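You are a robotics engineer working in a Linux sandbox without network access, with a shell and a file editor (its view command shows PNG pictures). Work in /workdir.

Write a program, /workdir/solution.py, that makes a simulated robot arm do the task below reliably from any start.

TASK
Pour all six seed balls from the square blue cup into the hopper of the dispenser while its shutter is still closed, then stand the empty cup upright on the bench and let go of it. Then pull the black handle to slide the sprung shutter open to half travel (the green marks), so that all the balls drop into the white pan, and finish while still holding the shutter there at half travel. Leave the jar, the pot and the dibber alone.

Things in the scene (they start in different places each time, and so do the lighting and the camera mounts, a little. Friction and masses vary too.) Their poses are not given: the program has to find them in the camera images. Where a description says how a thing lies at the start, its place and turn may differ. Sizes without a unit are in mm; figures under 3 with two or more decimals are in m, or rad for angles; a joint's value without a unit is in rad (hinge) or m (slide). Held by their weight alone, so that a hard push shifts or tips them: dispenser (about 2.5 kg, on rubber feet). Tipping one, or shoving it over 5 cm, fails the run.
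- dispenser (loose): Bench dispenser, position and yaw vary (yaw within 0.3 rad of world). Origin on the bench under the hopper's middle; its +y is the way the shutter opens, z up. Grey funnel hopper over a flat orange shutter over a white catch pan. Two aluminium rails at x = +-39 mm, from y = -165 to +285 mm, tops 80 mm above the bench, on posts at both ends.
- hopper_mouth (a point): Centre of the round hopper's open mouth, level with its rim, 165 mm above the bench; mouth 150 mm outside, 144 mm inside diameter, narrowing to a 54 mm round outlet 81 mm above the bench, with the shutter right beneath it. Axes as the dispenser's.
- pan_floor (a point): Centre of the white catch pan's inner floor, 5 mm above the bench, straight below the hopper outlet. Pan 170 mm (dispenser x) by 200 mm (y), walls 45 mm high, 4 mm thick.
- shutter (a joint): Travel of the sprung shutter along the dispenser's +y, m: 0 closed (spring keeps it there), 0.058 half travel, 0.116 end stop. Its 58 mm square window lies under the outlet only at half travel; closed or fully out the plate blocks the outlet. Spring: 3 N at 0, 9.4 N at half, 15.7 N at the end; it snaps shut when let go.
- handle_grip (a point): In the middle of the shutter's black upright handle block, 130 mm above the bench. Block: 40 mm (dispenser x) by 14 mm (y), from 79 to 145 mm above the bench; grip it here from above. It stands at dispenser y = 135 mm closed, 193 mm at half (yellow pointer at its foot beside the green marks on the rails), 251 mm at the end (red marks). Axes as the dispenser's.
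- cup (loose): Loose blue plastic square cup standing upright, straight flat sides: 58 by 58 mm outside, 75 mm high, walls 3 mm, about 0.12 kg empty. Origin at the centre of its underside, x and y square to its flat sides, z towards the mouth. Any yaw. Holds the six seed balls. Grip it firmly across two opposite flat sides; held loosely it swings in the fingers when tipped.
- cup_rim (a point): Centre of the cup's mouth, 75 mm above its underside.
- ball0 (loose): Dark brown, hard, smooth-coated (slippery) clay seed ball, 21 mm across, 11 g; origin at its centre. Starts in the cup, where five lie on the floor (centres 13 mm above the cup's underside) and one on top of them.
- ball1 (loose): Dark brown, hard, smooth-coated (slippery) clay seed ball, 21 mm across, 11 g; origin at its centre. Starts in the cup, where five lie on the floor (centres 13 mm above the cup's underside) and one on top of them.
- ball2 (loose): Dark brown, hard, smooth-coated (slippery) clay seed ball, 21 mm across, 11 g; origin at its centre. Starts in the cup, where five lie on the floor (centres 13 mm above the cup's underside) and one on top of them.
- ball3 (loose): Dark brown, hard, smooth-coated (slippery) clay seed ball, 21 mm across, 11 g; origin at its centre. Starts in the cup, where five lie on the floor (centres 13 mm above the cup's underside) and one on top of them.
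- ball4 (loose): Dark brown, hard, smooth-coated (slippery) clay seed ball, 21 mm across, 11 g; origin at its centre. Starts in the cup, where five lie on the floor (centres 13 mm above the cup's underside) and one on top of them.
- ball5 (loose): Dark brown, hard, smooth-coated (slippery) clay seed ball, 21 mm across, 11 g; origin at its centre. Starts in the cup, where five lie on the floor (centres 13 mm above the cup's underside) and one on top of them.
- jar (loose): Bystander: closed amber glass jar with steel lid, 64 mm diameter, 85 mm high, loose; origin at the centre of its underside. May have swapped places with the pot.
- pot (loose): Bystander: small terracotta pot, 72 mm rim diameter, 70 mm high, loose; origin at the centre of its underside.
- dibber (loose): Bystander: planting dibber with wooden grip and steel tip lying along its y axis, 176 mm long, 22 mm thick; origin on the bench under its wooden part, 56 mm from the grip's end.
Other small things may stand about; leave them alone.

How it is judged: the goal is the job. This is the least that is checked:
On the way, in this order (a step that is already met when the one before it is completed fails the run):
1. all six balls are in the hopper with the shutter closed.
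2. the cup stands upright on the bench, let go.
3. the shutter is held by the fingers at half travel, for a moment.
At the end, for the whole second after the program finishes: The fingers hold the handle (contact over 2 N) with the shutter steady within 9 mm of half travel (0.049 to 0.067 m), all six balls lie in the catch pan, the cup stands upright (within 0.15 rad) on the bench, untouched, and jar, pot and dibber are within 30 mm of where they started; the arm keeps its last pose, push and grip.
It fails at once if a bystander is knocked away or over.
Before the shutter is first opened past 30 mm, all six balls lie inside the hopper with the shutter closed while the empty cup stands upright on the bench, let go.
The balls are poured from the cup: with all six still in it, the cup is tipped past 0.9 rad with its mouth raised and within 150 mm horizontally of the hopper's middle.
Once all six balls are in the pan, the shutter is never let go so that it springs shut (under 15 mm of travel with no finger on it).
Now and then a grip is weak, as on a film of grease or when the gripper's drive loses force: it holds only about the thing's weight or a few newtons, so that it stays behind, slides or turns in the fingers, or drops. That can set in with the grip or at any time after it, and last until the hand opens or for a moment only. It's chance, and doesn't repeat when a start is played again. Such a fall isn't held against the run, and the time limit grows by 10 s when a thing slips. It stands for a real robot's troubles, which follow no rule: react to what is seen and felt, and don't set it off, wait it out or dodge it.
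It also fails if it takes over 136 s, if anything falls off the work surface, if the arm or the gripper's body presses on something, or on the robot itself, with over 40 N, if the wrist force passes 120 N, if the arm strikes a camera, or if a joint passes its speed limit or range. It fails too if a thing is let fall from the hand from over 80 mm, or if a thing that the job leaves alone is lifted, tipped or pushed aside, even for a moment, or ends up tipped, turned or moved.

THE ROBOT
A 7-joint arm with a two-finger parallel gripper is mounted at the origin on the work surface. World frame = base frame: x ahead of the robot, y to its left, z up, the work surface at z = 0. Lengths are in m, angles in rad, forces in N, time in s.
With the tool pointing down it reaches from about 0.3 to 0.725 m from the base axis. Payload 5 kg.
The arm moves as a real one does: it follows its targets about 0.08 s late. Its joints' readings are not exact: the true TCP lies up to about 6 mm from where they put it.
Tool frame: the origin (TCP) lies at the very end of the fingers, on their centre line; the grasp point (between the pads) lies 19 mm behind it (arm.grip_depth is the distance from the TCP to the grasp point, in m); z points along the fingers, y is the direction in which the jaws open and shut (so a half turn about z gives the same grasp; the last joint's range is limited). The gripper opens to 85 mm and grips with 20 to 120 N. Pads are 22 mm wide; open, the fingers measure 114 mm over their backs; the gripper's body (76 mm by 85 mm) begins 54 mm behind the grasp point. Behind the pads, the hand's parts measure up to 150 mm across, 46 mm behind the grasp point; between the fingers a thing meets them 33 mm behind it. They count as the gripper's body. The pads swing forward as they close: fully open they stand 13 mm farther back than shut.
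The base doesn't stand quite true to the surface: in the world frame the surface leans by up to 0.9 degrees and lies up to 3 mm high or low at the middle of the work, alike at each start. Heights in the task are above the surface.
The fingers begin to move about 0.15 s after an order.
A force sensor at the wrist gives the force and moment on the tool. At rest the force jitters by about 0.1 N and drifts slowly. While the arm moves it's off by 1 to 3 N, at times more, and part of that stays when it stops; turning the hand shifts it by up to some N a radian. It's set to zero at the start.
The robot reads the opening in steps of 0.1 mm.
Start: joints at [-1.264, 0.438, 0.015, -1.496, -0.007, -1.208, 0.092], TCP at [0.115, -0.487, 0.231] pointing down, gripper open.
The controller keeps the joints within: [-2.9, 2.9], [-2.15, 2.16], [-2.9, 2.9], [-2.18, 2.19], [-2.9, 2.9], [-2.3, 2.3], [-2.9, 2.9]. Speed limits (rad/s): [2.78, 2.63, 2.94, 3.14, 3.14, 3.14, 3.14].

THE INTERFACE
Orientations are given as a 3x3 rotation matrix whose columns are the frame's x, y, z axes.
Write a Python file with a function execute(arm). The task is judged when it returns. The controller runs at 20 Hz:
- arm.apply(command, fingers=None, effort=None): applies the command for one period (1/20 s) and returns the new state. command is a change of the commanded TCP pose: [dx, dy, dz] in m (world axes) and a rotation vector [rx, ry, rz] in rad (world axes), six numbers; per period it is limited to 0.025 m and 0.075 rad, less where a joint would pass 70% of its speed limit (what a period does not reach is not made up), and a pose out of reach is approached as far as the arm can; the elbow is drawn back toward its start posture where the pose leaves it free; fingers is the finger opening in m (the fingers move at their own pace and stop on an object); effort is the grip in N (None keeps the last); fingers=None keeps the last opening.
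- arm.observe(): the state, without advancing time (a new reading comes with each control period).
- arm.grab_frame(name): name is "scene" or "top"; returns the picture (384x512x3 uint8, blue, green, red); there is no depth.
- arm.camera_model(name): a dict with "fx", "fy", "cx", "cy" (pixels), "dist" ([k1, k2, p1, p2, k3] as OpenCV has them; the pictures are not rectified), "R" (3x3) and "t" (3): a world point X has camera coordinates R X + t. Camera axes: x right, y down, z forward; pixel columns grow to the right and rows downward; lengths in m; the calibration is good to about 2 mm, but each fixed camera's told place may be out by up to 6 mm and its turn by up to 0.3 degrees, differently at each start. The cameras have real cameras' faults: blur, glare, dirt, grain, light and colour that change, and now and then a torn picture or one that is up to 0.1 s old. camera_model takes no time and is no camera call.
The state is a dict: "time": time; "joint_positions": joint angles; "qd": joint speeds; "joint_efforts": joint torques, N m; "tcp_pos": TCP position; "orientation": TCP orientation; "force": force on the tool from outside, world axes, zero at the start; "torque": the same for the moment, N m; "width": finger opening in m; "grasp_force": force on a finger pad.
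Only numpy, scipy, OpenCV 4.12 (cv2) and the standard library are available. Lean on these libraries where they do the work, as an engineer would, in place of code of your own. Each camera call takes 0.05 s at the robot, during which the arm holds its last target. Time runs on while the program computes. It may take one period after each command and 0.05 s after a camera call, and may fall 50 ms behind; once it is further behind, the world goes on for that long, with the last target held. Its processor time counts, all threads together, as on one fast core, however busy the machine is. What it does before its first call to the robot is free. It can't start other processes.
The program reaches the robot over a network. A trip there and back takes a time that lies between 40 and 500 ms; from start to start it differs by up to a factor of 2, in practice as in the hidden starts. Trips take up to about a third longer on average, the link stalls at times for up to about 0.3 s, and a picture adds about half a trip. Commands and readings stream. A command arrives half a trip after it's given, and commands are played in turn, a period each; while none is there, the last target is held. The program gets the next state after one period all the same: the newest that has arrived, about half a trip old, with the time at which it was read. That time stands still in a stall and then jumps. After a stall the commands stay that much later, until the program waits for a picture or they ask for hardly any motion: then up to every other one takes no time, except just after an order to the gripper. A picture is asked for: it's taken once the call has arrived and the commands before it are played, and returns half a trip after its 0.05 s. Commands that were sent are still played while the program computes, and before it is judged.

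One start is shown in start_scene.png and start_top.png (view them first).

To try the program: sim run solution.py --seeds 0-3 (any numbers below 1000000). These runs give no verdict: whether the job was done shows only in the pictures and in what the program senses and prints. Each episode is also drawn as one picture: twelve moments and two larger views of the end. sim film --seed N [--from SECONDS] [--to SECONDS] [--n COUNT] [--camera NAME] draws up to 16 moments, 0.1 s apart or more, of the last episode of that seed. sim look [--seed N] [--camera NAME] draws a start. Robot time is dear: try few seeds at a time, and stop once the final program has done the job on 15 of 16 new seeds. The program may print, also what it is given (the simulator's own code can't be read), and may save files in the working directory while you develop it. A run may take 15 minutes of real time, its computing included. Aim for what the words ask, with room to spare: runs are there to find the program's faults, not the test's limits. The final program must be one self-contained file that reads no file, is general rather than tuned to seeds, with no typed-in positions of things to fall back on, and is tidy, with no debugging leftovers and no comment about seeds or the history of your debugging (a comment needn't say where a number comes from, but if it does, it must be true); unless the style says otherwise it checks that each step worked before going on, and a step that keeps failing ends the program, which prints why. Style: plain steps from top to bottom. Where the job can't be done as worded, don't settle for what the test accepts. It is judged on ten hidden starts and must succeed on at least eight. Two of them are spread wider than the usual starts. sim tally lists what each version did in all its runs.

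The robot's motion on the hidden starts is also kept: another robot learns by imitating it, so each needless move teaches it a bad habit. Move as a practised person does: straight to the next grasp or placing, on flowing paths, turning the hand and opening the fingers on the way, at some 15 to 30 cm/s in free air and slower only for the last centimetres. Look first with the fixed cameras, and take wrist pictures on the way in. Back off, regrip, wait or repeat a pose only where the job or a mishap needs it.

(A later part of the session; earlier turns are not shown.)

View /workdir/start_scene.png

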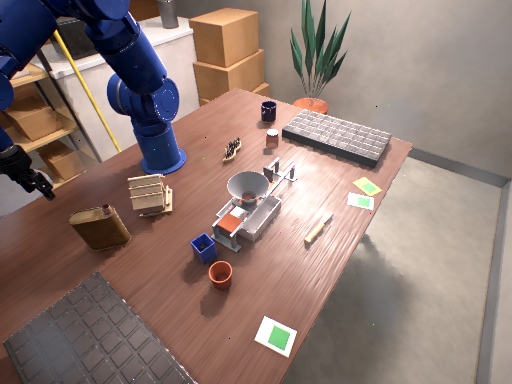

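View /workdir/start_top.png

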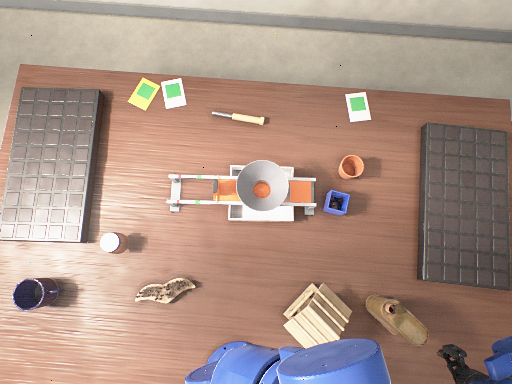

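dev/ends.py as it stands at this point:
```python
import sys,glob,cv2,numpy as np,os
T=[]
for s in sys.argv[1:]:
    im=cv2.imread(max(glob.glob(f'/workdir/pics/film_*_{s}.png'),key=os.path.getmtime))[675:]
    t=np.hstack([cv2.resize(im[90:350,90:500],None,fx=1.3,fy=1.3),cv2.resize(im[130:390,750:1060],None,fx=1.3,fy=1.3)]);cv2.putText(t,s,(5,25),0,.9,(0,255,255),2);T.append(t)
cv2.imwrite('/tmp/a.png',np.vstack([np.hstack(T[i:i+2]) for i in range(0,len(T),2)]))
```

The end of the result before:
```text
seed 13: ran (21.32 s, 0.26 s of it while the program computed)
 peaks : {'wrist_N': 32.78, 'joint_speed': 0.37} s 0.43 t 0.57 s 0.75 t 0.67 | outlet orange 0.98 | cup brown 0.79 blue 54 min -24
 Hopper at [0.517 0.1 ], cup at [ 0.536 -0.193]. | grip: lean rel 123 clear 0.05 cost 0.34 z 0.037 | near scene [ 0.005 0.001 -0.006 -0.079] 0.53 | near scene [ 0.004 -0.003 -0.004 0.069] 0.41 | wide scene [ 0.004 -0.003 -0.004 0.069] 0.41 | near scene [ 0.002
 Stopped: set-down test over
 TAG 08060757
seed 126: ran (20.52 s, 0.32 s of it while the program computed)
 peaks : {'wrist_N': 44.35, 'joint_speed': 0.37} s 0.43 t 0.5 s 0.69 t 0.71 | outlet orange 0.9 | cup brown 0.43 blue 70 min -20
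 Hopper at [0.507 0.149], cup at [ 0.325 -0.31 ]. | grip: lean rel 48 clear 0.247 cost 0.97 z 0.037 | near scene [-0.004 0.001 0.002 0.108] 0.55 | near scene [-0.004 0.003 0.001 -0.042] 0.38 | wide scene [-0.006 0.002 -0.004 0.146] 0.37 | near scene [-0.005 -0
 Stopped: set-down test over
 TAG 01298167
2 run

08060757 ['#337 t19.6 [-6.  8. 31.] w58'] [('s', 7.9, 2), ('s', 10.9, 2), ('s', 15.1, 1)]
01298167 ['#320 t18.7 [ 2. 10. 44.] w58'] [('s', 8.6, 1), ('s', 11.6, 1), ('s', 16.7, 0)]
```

```bash
cd /workdir && sim run solution.py --seeds 128-135 | grep -v -e drawn -e printed | cut -c1-200; python3 dev/ends.py $(seq 128 135); sim tally | tail -1
```

```text
seed 128: ran (28.87 s, 0.18 s of it while the program computed)
  peaks (forces smoothed over 0.04 s; joint_speed as a share of its limit): {'wrist_N': 34.89, 'joint_speed': 0.54}
    Hopper at [ 0.506 -0.015], cup at [ 0.379 -0.271].
    Done: holding the shutter at 59 mm, wrist force [-18.  -9.  27.] N.
seed 129: ran (24.58 s, 0.12 s of it while the program computed)
  peaks (forces smoothed over 0.04 s; joint_speed as a share of its limit): {'wrist_N': 18.71, 'joint_speed': 0.57}
    Hopper at [ 0.563 -0.026], cup at [ 0.441 -0.2  ].
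    Done: holding the shutter at 55 mm, wrist force [-1. -8. 16.] N.
seed 130: ran (26.43 s, 0.12 s of it while the program computed)
  peaks (forces smoothed over 0.04 s; joint_speed as a share of its limit): {'wrist_N': 25.36, 'joint_speed': 0.48}
    Hopper at [0.444 0.002], cup at [ 0.411 -0.354].
    Done: holding the shutter at 59 mm, wrist force [-10.  -7.  19.] N.
seed 131: ran (28.74 s, 0.12 s of it while the program computed)
  peaks (forces smoothed over 0.04 s; joint_speed as a share of its limit): {'wrist_N': 34.09, 'joint_speed': 0.53}
    Hopper at [0.543 0.094], cup at [ 0.441 -0.36 ].
    Done: holding the shutter at 59 mm, wrist force [-15.  -5.  23.] N.
seed 132: ran (32.58 s, 0.12 s of it while the program computed)
  peaks (forces smoothed over 0.04 s; joint_speed as a share of its limit): {'wrist_N': 29.6, 'joint_speed': 0.41}
    Hopper at [0.446 0.134], cup at [ 0.487 -0.402].
    Done: holding the shutter at 58 mm, wrist force [ -4. -11.  25.] N.
seed 133: ran (29.72 s, 0.14 s of it while the program computed)
  peaks (forces smoothed over 0.04 s; joint_speed as a share of its limit): {'wrist_N': 43.0, 'joint_speed': 0.37}
    Hopper at [0.532 0.021], cup at [ 0.498 -0.358].
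    Done: holding the shutter at 54 mm, wrist force [-11. -10.  35.] N.
seed 134: ran (30.51 s, 0.14 s of it while the program computed)
  peaks (forces smoothed over 0.04 s; joint_speed as a share of its limit): {'wrist_N': 45.1, 'joint_speed': 0.33}
    Hopper at [0.677 0.001], cup at [ 0.354 -0.354].
    Done: holding the shutter at 58 mm, wrist force [ -7. -10.   9.] N.
seed 135: ran (29.41 s, 0.17 s of it while the program computed)
  peaks (forces smoothed over 0.04 s; joint_speed as a share of its limit): {'wrist_N': 32.41, 'joint_speed': 0.38}
    Hopper at [0.486 0.12 ], cup at [ 0.526 -0.243].
    Done: holding the shutter at 61 mm, wrist force [ -7. -13.  20.] N.
8 run
version 23, solution.py as it stands: 8 runs, on seeds 128-135; peak wrist force 45 N, highest fall 59 mm, largest shift of a thing to be left alone 0 mm
```

View /tmp/a.png

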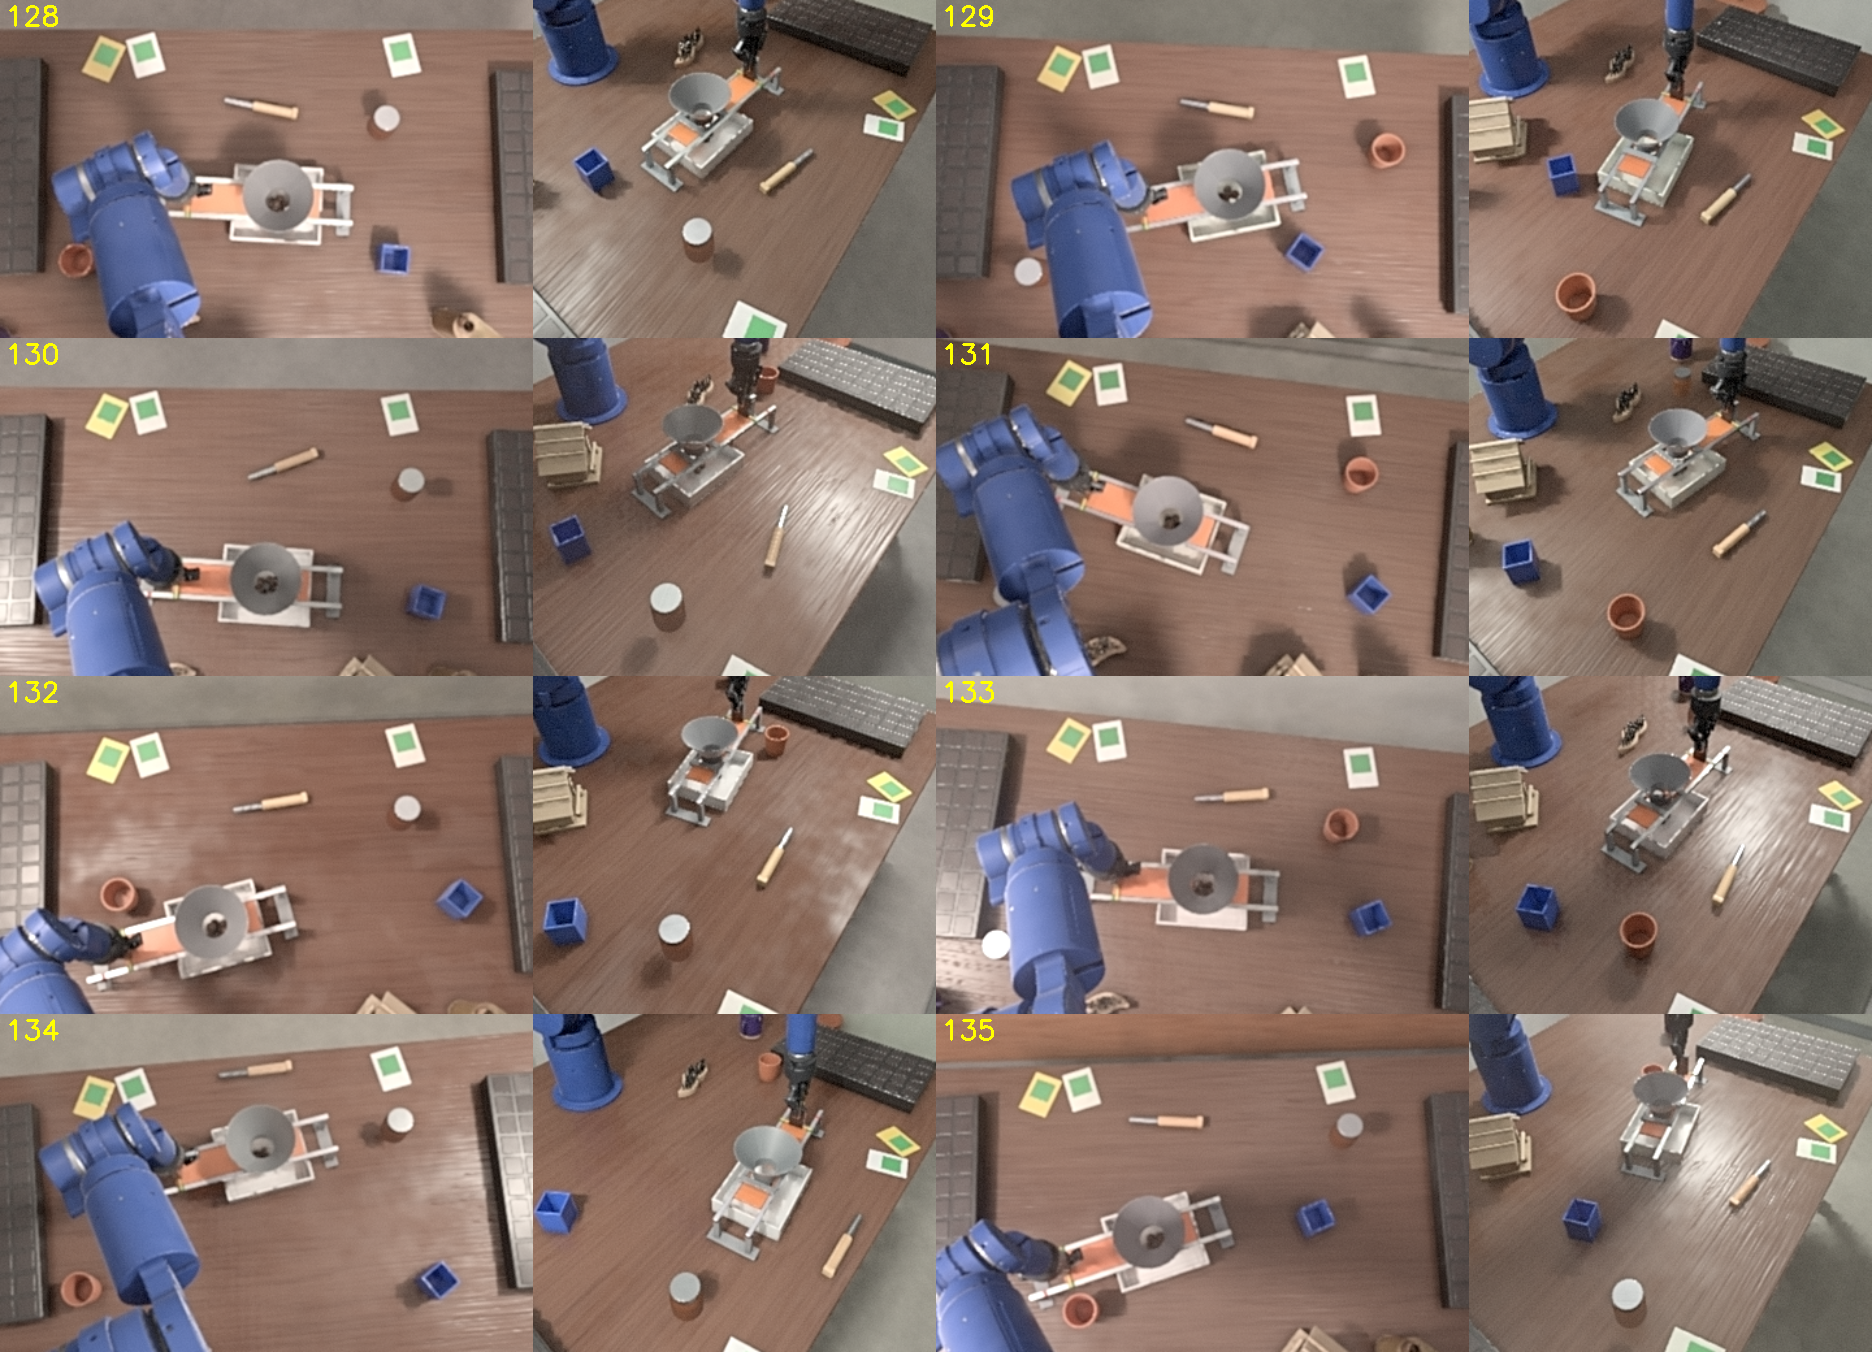

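```bash
cd /workdir && cat dev/ends.py; ls -t pics | head -12; python3 - <<'P'
import cv2,glob
f=[x for x in glob.glob('pics/*133*')]
print(f, [cv2.imread(x).shape for x in f])
a=cv2.imread('/tmp/a.png'); h,w=a.shape[:2]; print(a.shape)
s=w/1872
c1=a[int(820*s):int(950*s),int(1130*s):int(1290*s)]; c2=a[int(735*s):int(865*s),int(1590*s):int(1750*s)]
cv2.imwrite('/tmp/z.png',cv2.resize(cv2.hconcat([c1,c2[:c1.shape[0],:c1.shape[1]]]),None,fx=5/s,fy=5/s,interpolation=cv2.INTER_CUBIC))
P
```

View /tmp/z.png

```text
import sys,glob,cv2,numpy as np,os
T=[]
for s in sys.argv[1:]:
    im=cv2.imread(max(glob.glob(f'/workdir/pics/film_*_{s}.png'),key=os.path.getmtime))[675:]
    t=np.hstack([cv2.resize(im[90:350,90:500],None,fx=1.3,fy=1.3),cv2.resize(im[130:390,750:1060],None,fx=1.3,fy=1.3)]);cv2.putText(t,s,(5,25),0,.9,(0,255,255),2);T.append(t)
cv2.imwrite('/tmp/a.png',np.vstack([np.hstack(T[i:i+2]) for i in range(0,len(T),2)]))
film_95_135.png
film_95_134.png
film_95_133.png
film_95_132.png
film_95_131.png
film_95_130.png
film_95_129.png
film_95_128.png
film_87_126.png
film_87_13.png
film_85_126.png
part_4_126.png
['pics/film_95_133.png'] [(1125, 1200, 3)]
(1352, 1872, 3)
```

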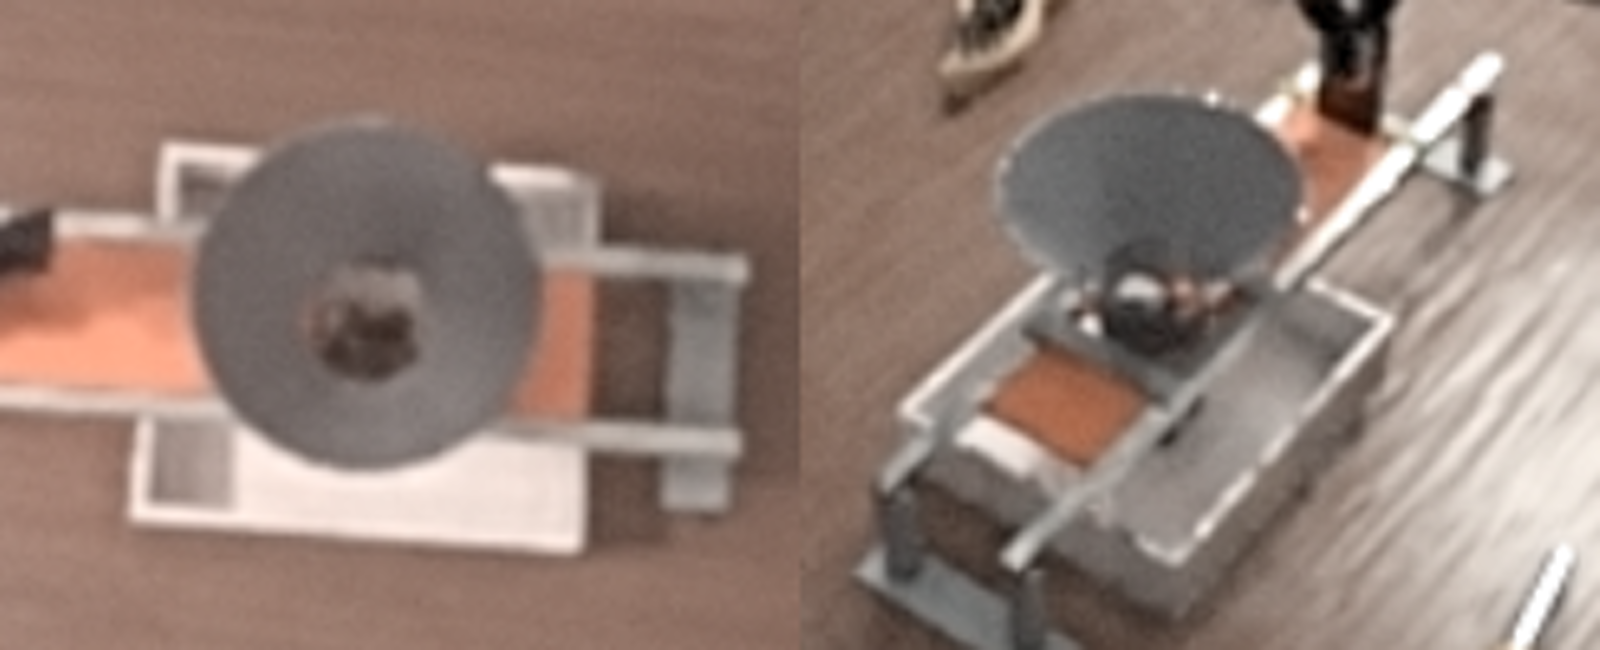

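```bash
cd /workdir && sim run solution.py --seeds 136-143 | grep -v -e drawn -e printed | cut -c1-200; python3 dev/ends.py $(seq 136 143); sim tally | tail -1
```

View /tmp/a.png

```text
seed 136: ran (30.88 s, 0.12 s of it while the program computed)
  peaks (forces smoothed over 0.04 s; joint_speed as a share of its limit): {'wrist_N': 26.78, 'joint_speed': 0.43}
    Hopper at [ 0.449 -0.043], cup at [ 0.562 -0.312].
    Done: holding the shutter at 55 mm, wrist force [-6. -9. 14.] N.
seed 137: ran (31.23 s, 0.12 s of it while the program computed)
  peaks (forces smoothed over 0.04 s; joint_speed as a share of its limit): {'wrist_N': 23.55, 'joint_speed': 0.35}
    Hopper at [0.588 0.054], cup at [ 0.35  -0.387].
    Done: holding the shutter at 57 mm, wrist force [-11. -10.  14.] N.
seed 138: ran (29.24 s, 0.13 s of it while the program computed)
  peaks (forces smoothed over 0.04 s; joint_speed as a share of its limit): {'wrist_N': 26.32, 'joint_speed': 0.39}
    Hopper at [0.449 0.142], cup at [ 0.5   -0.274].
    Done: holding the shutter at 58 mm, wrist force [ -2. -10.  14.] N.
seed 139: ran (28.35 s, 0.12 s of it while the program computed)
  peaks (forces smoothed over 0.04 s; joint_speed as a share of its limit): {'wrist_N': 37.27, 'joint_speed': 0.39}
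    Hopper at [0.489 0.164], cup at [ 0.637 -0.296].
    Done: holding the shutter at 55 mm, wrist force [-14.  -6.  32.] N.
seed 140: ran (30.31 s, 0.12 s of it while the program computed)
  peaks (forces smoothed over 0.04 s; joint_speed as a share of its limit): {'wrist_N': 39.57, 'joint_speed': 0.53}
    Hopper at [ 0.628 -0.002], cup at [ 0.444 -0.307].
    Done: holding the shutter at 56 mm, wrist force [-9. -8. 16.] N.
seed 141: ran (27.71 s, 0.16 s of it while the program computed)
  peaks (forces smoothed over 0.04 s; joint_speed as a share of its limit): {'wrist_N': 37.37, 'joint_speed': 0.52}
    Hopper at [0.575 0.142], cup at [ 0.454 -0.421].
    Done: holding the shutter at 57 mm, wrist force [-16.  -7.  26.] N.
seed 142: ran (27.57 s, 0.13 s of it while the program computed)
  peaks (forces smoothed over 0.04 s; joint_speed as a share of its limit): {'wrist_N': 27.97, 'joint_speed': 0.44}
    Hopper at [ 0.556 -0.049], cup at [ 0.458 -0.263].
    Done: holding the shutter at 55 mm, wrist force [ 7. -8. 26.] N.
seed 143: ran (30.06 s, 0.2 s of it while the program computed)
  peaks (forces smoothed over 0.04 s; joint_speed as a share of its limit): {'wrist_N': 59.18, 'joint_speed': 0.37}
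    Hopper at [0.528 0.031], cup at [ 0.384 -0.335].
    Done: holding the shutter at 59 mm, wrist force [-11. -10.  49.] N.
8 run
version 23, solution.py as it stands: 16 runs, on seeds 128-143; peak wrist force 59 N, highest fall 59 mm, largest shift of a thing to be left alone 0 mm
```

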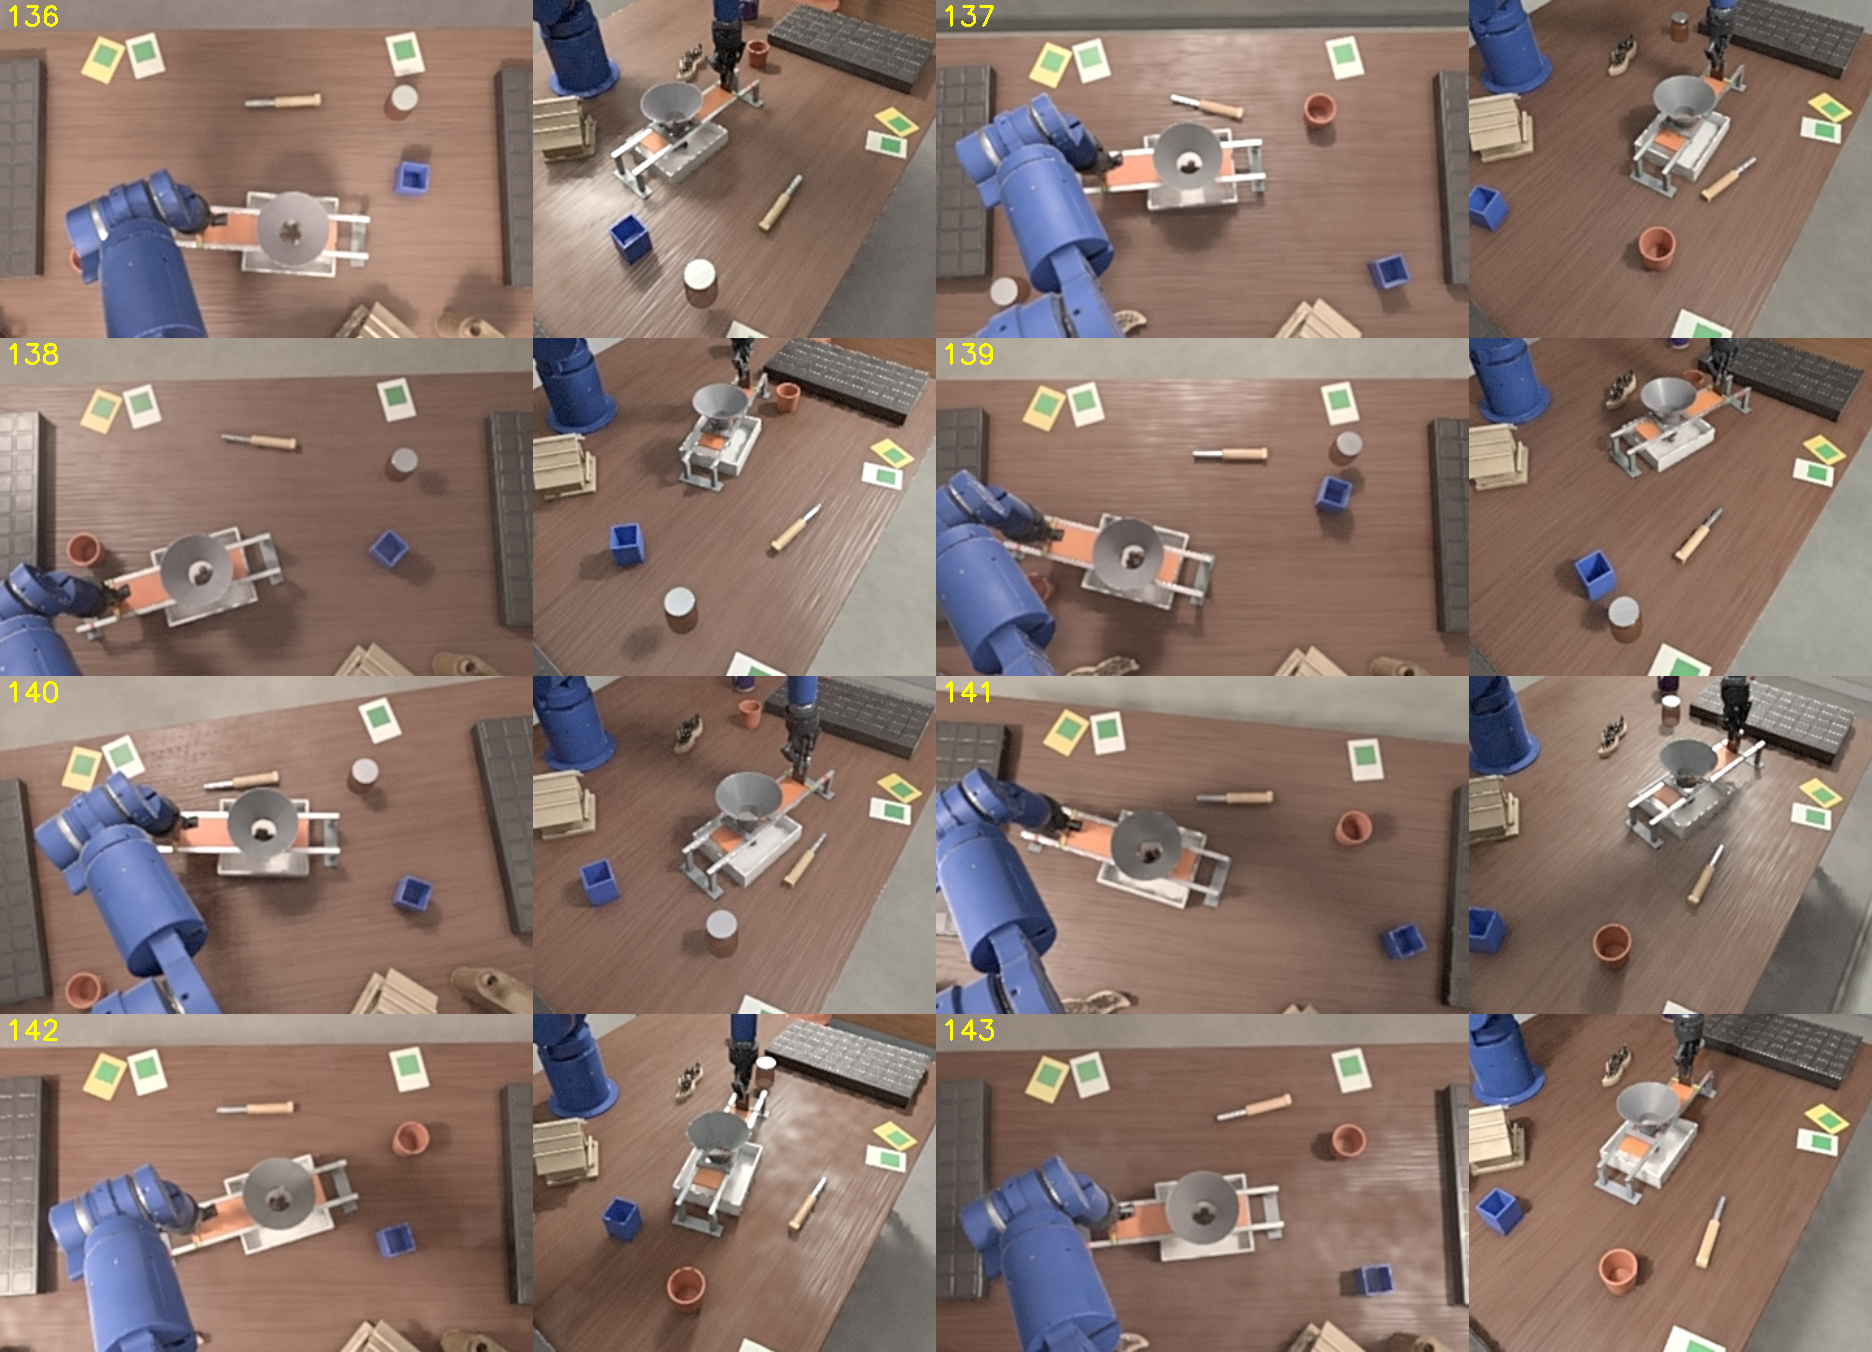

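```bash
cd /workdir && python3 -m py_compile solution.py && grep -n -i -E 'dbg|seed [0-9]|open\(.*["\x27]|pickle|LIGHT_EFFORT' solution.py; grep -n 'print(' solution.py; wc -l solution.py; sed -n '/^def feel_for_bench/,/^def at_handle/p' solution.py; sim tally | tail -1
```

```text
732:        hand.open(min(OPEN, hand.state["width"] + 0.03))
761:            hand.open(min(OPEN, state["width"] + 0.03))
760:            print("The grip on the handle gave way.")
772:            print("Balls seem stuck in the hopper.")
783:    print(f"Hopper at {dispenser[:2, 3].round(3)}, cup at {cup[:2, 3].round(3)}.")
797:            print("The grip on the cup did not hold.")
803:            print("There are balls left in the cup.")
813:    print(f"Done: holding the shutter at {1000 * travel:.0f} mm, wrist force {hand.state['force'].round()} N.")
820:        print("Stopped:", failure)
820 solution.py
def feel_for_bench(hand):
    """Lower the cup until it touches, only creeping while the orders are well ahead of the readings."""
    lowest = hand.pose[2, 3] - 0.04
    while not (touching(hand.state) or cup_lost(hand.state)):
        if hand.pose[2, 3] < lowest:
            raise StepFailed("the cup does not reach the bench")
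        ahead = hand.state["tcp_pos"][2] - hand.pose[2, 3]
        hand.step(shift(z=-PERIOD * (0.012 if ahead < 0.002 else 0.002)) @ hand.pose)


def put_back(hand, cameras, dispenser, home, grip, slipped_grip):
    """Bring the cup back over its place, look how it hangs, and stand it down."""
    for _ in range(TRIES):
        grip = grip if slipped_grip is None else slipped_grip
        # A cup that turned in the fingers changes the hand's lean, which the bench and the arm's reach limit.
        lean = np.arctan2(grip[0, 2], -grip[2, 2])
        yaw = heading(home[:, 0]) if lean > -0.1 else heading(home[:, 3]) - 1.5
        place = on_bench(*home[:2, 3], yaw) @ turn("y", lean - np.clip(lean, -0.85, 0.85))
        place = shift(z=-transform(place, CUP_CORNERS)[:, 2].min()) @ place
        if cup_lost(hand.state) or not hand.move(way_back(hand, dispenser, place, grip), stop_if=cup_lost):
            return
        seen, _ = check_grip(cameras, hand, grip)
        if tilt_of(hand.pose @ np.linalg.inv(seen)) < tilt_of(place) + 0.3:
            break
        slipped_grip = seen
    else:
        raise StepFailed("the cup keeps turning in the fingers")

    gap = transform(hand.pose @ np.linalg.inv(seen), CUP_CORNERS)[:, 2].min()

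    def lowered(depth):
        return shift(z=-depth) @ hand.pose

    # The arm is stiff and its readings come late: a cup that hangs as it was gripped is let go as it lands.
    if slipped_grip is None and gap > HOVER - 0.007:
        hand.move([leg(lowered(HOVER - 0.008), SLOW), leg(lowered(HOVER - 0.004), 0.025)],
                  stop_if=touching, fingers=OPEN, fingers_at=0.85)
    elif hand.move([leg(lowered(np.clip(gap, 0.006, HOVER) - 0.006), SLOW)], stop_if=touching):
        feel_for_bench(hand)


def at_handle(hand, dispenser, travel):
version 23, solution.py as it stands: 16 runs, on seeds 128-143; peak wrist force 59 N, highest fall 59 mm, largest shift of a thing to be left alone 0 mm
```

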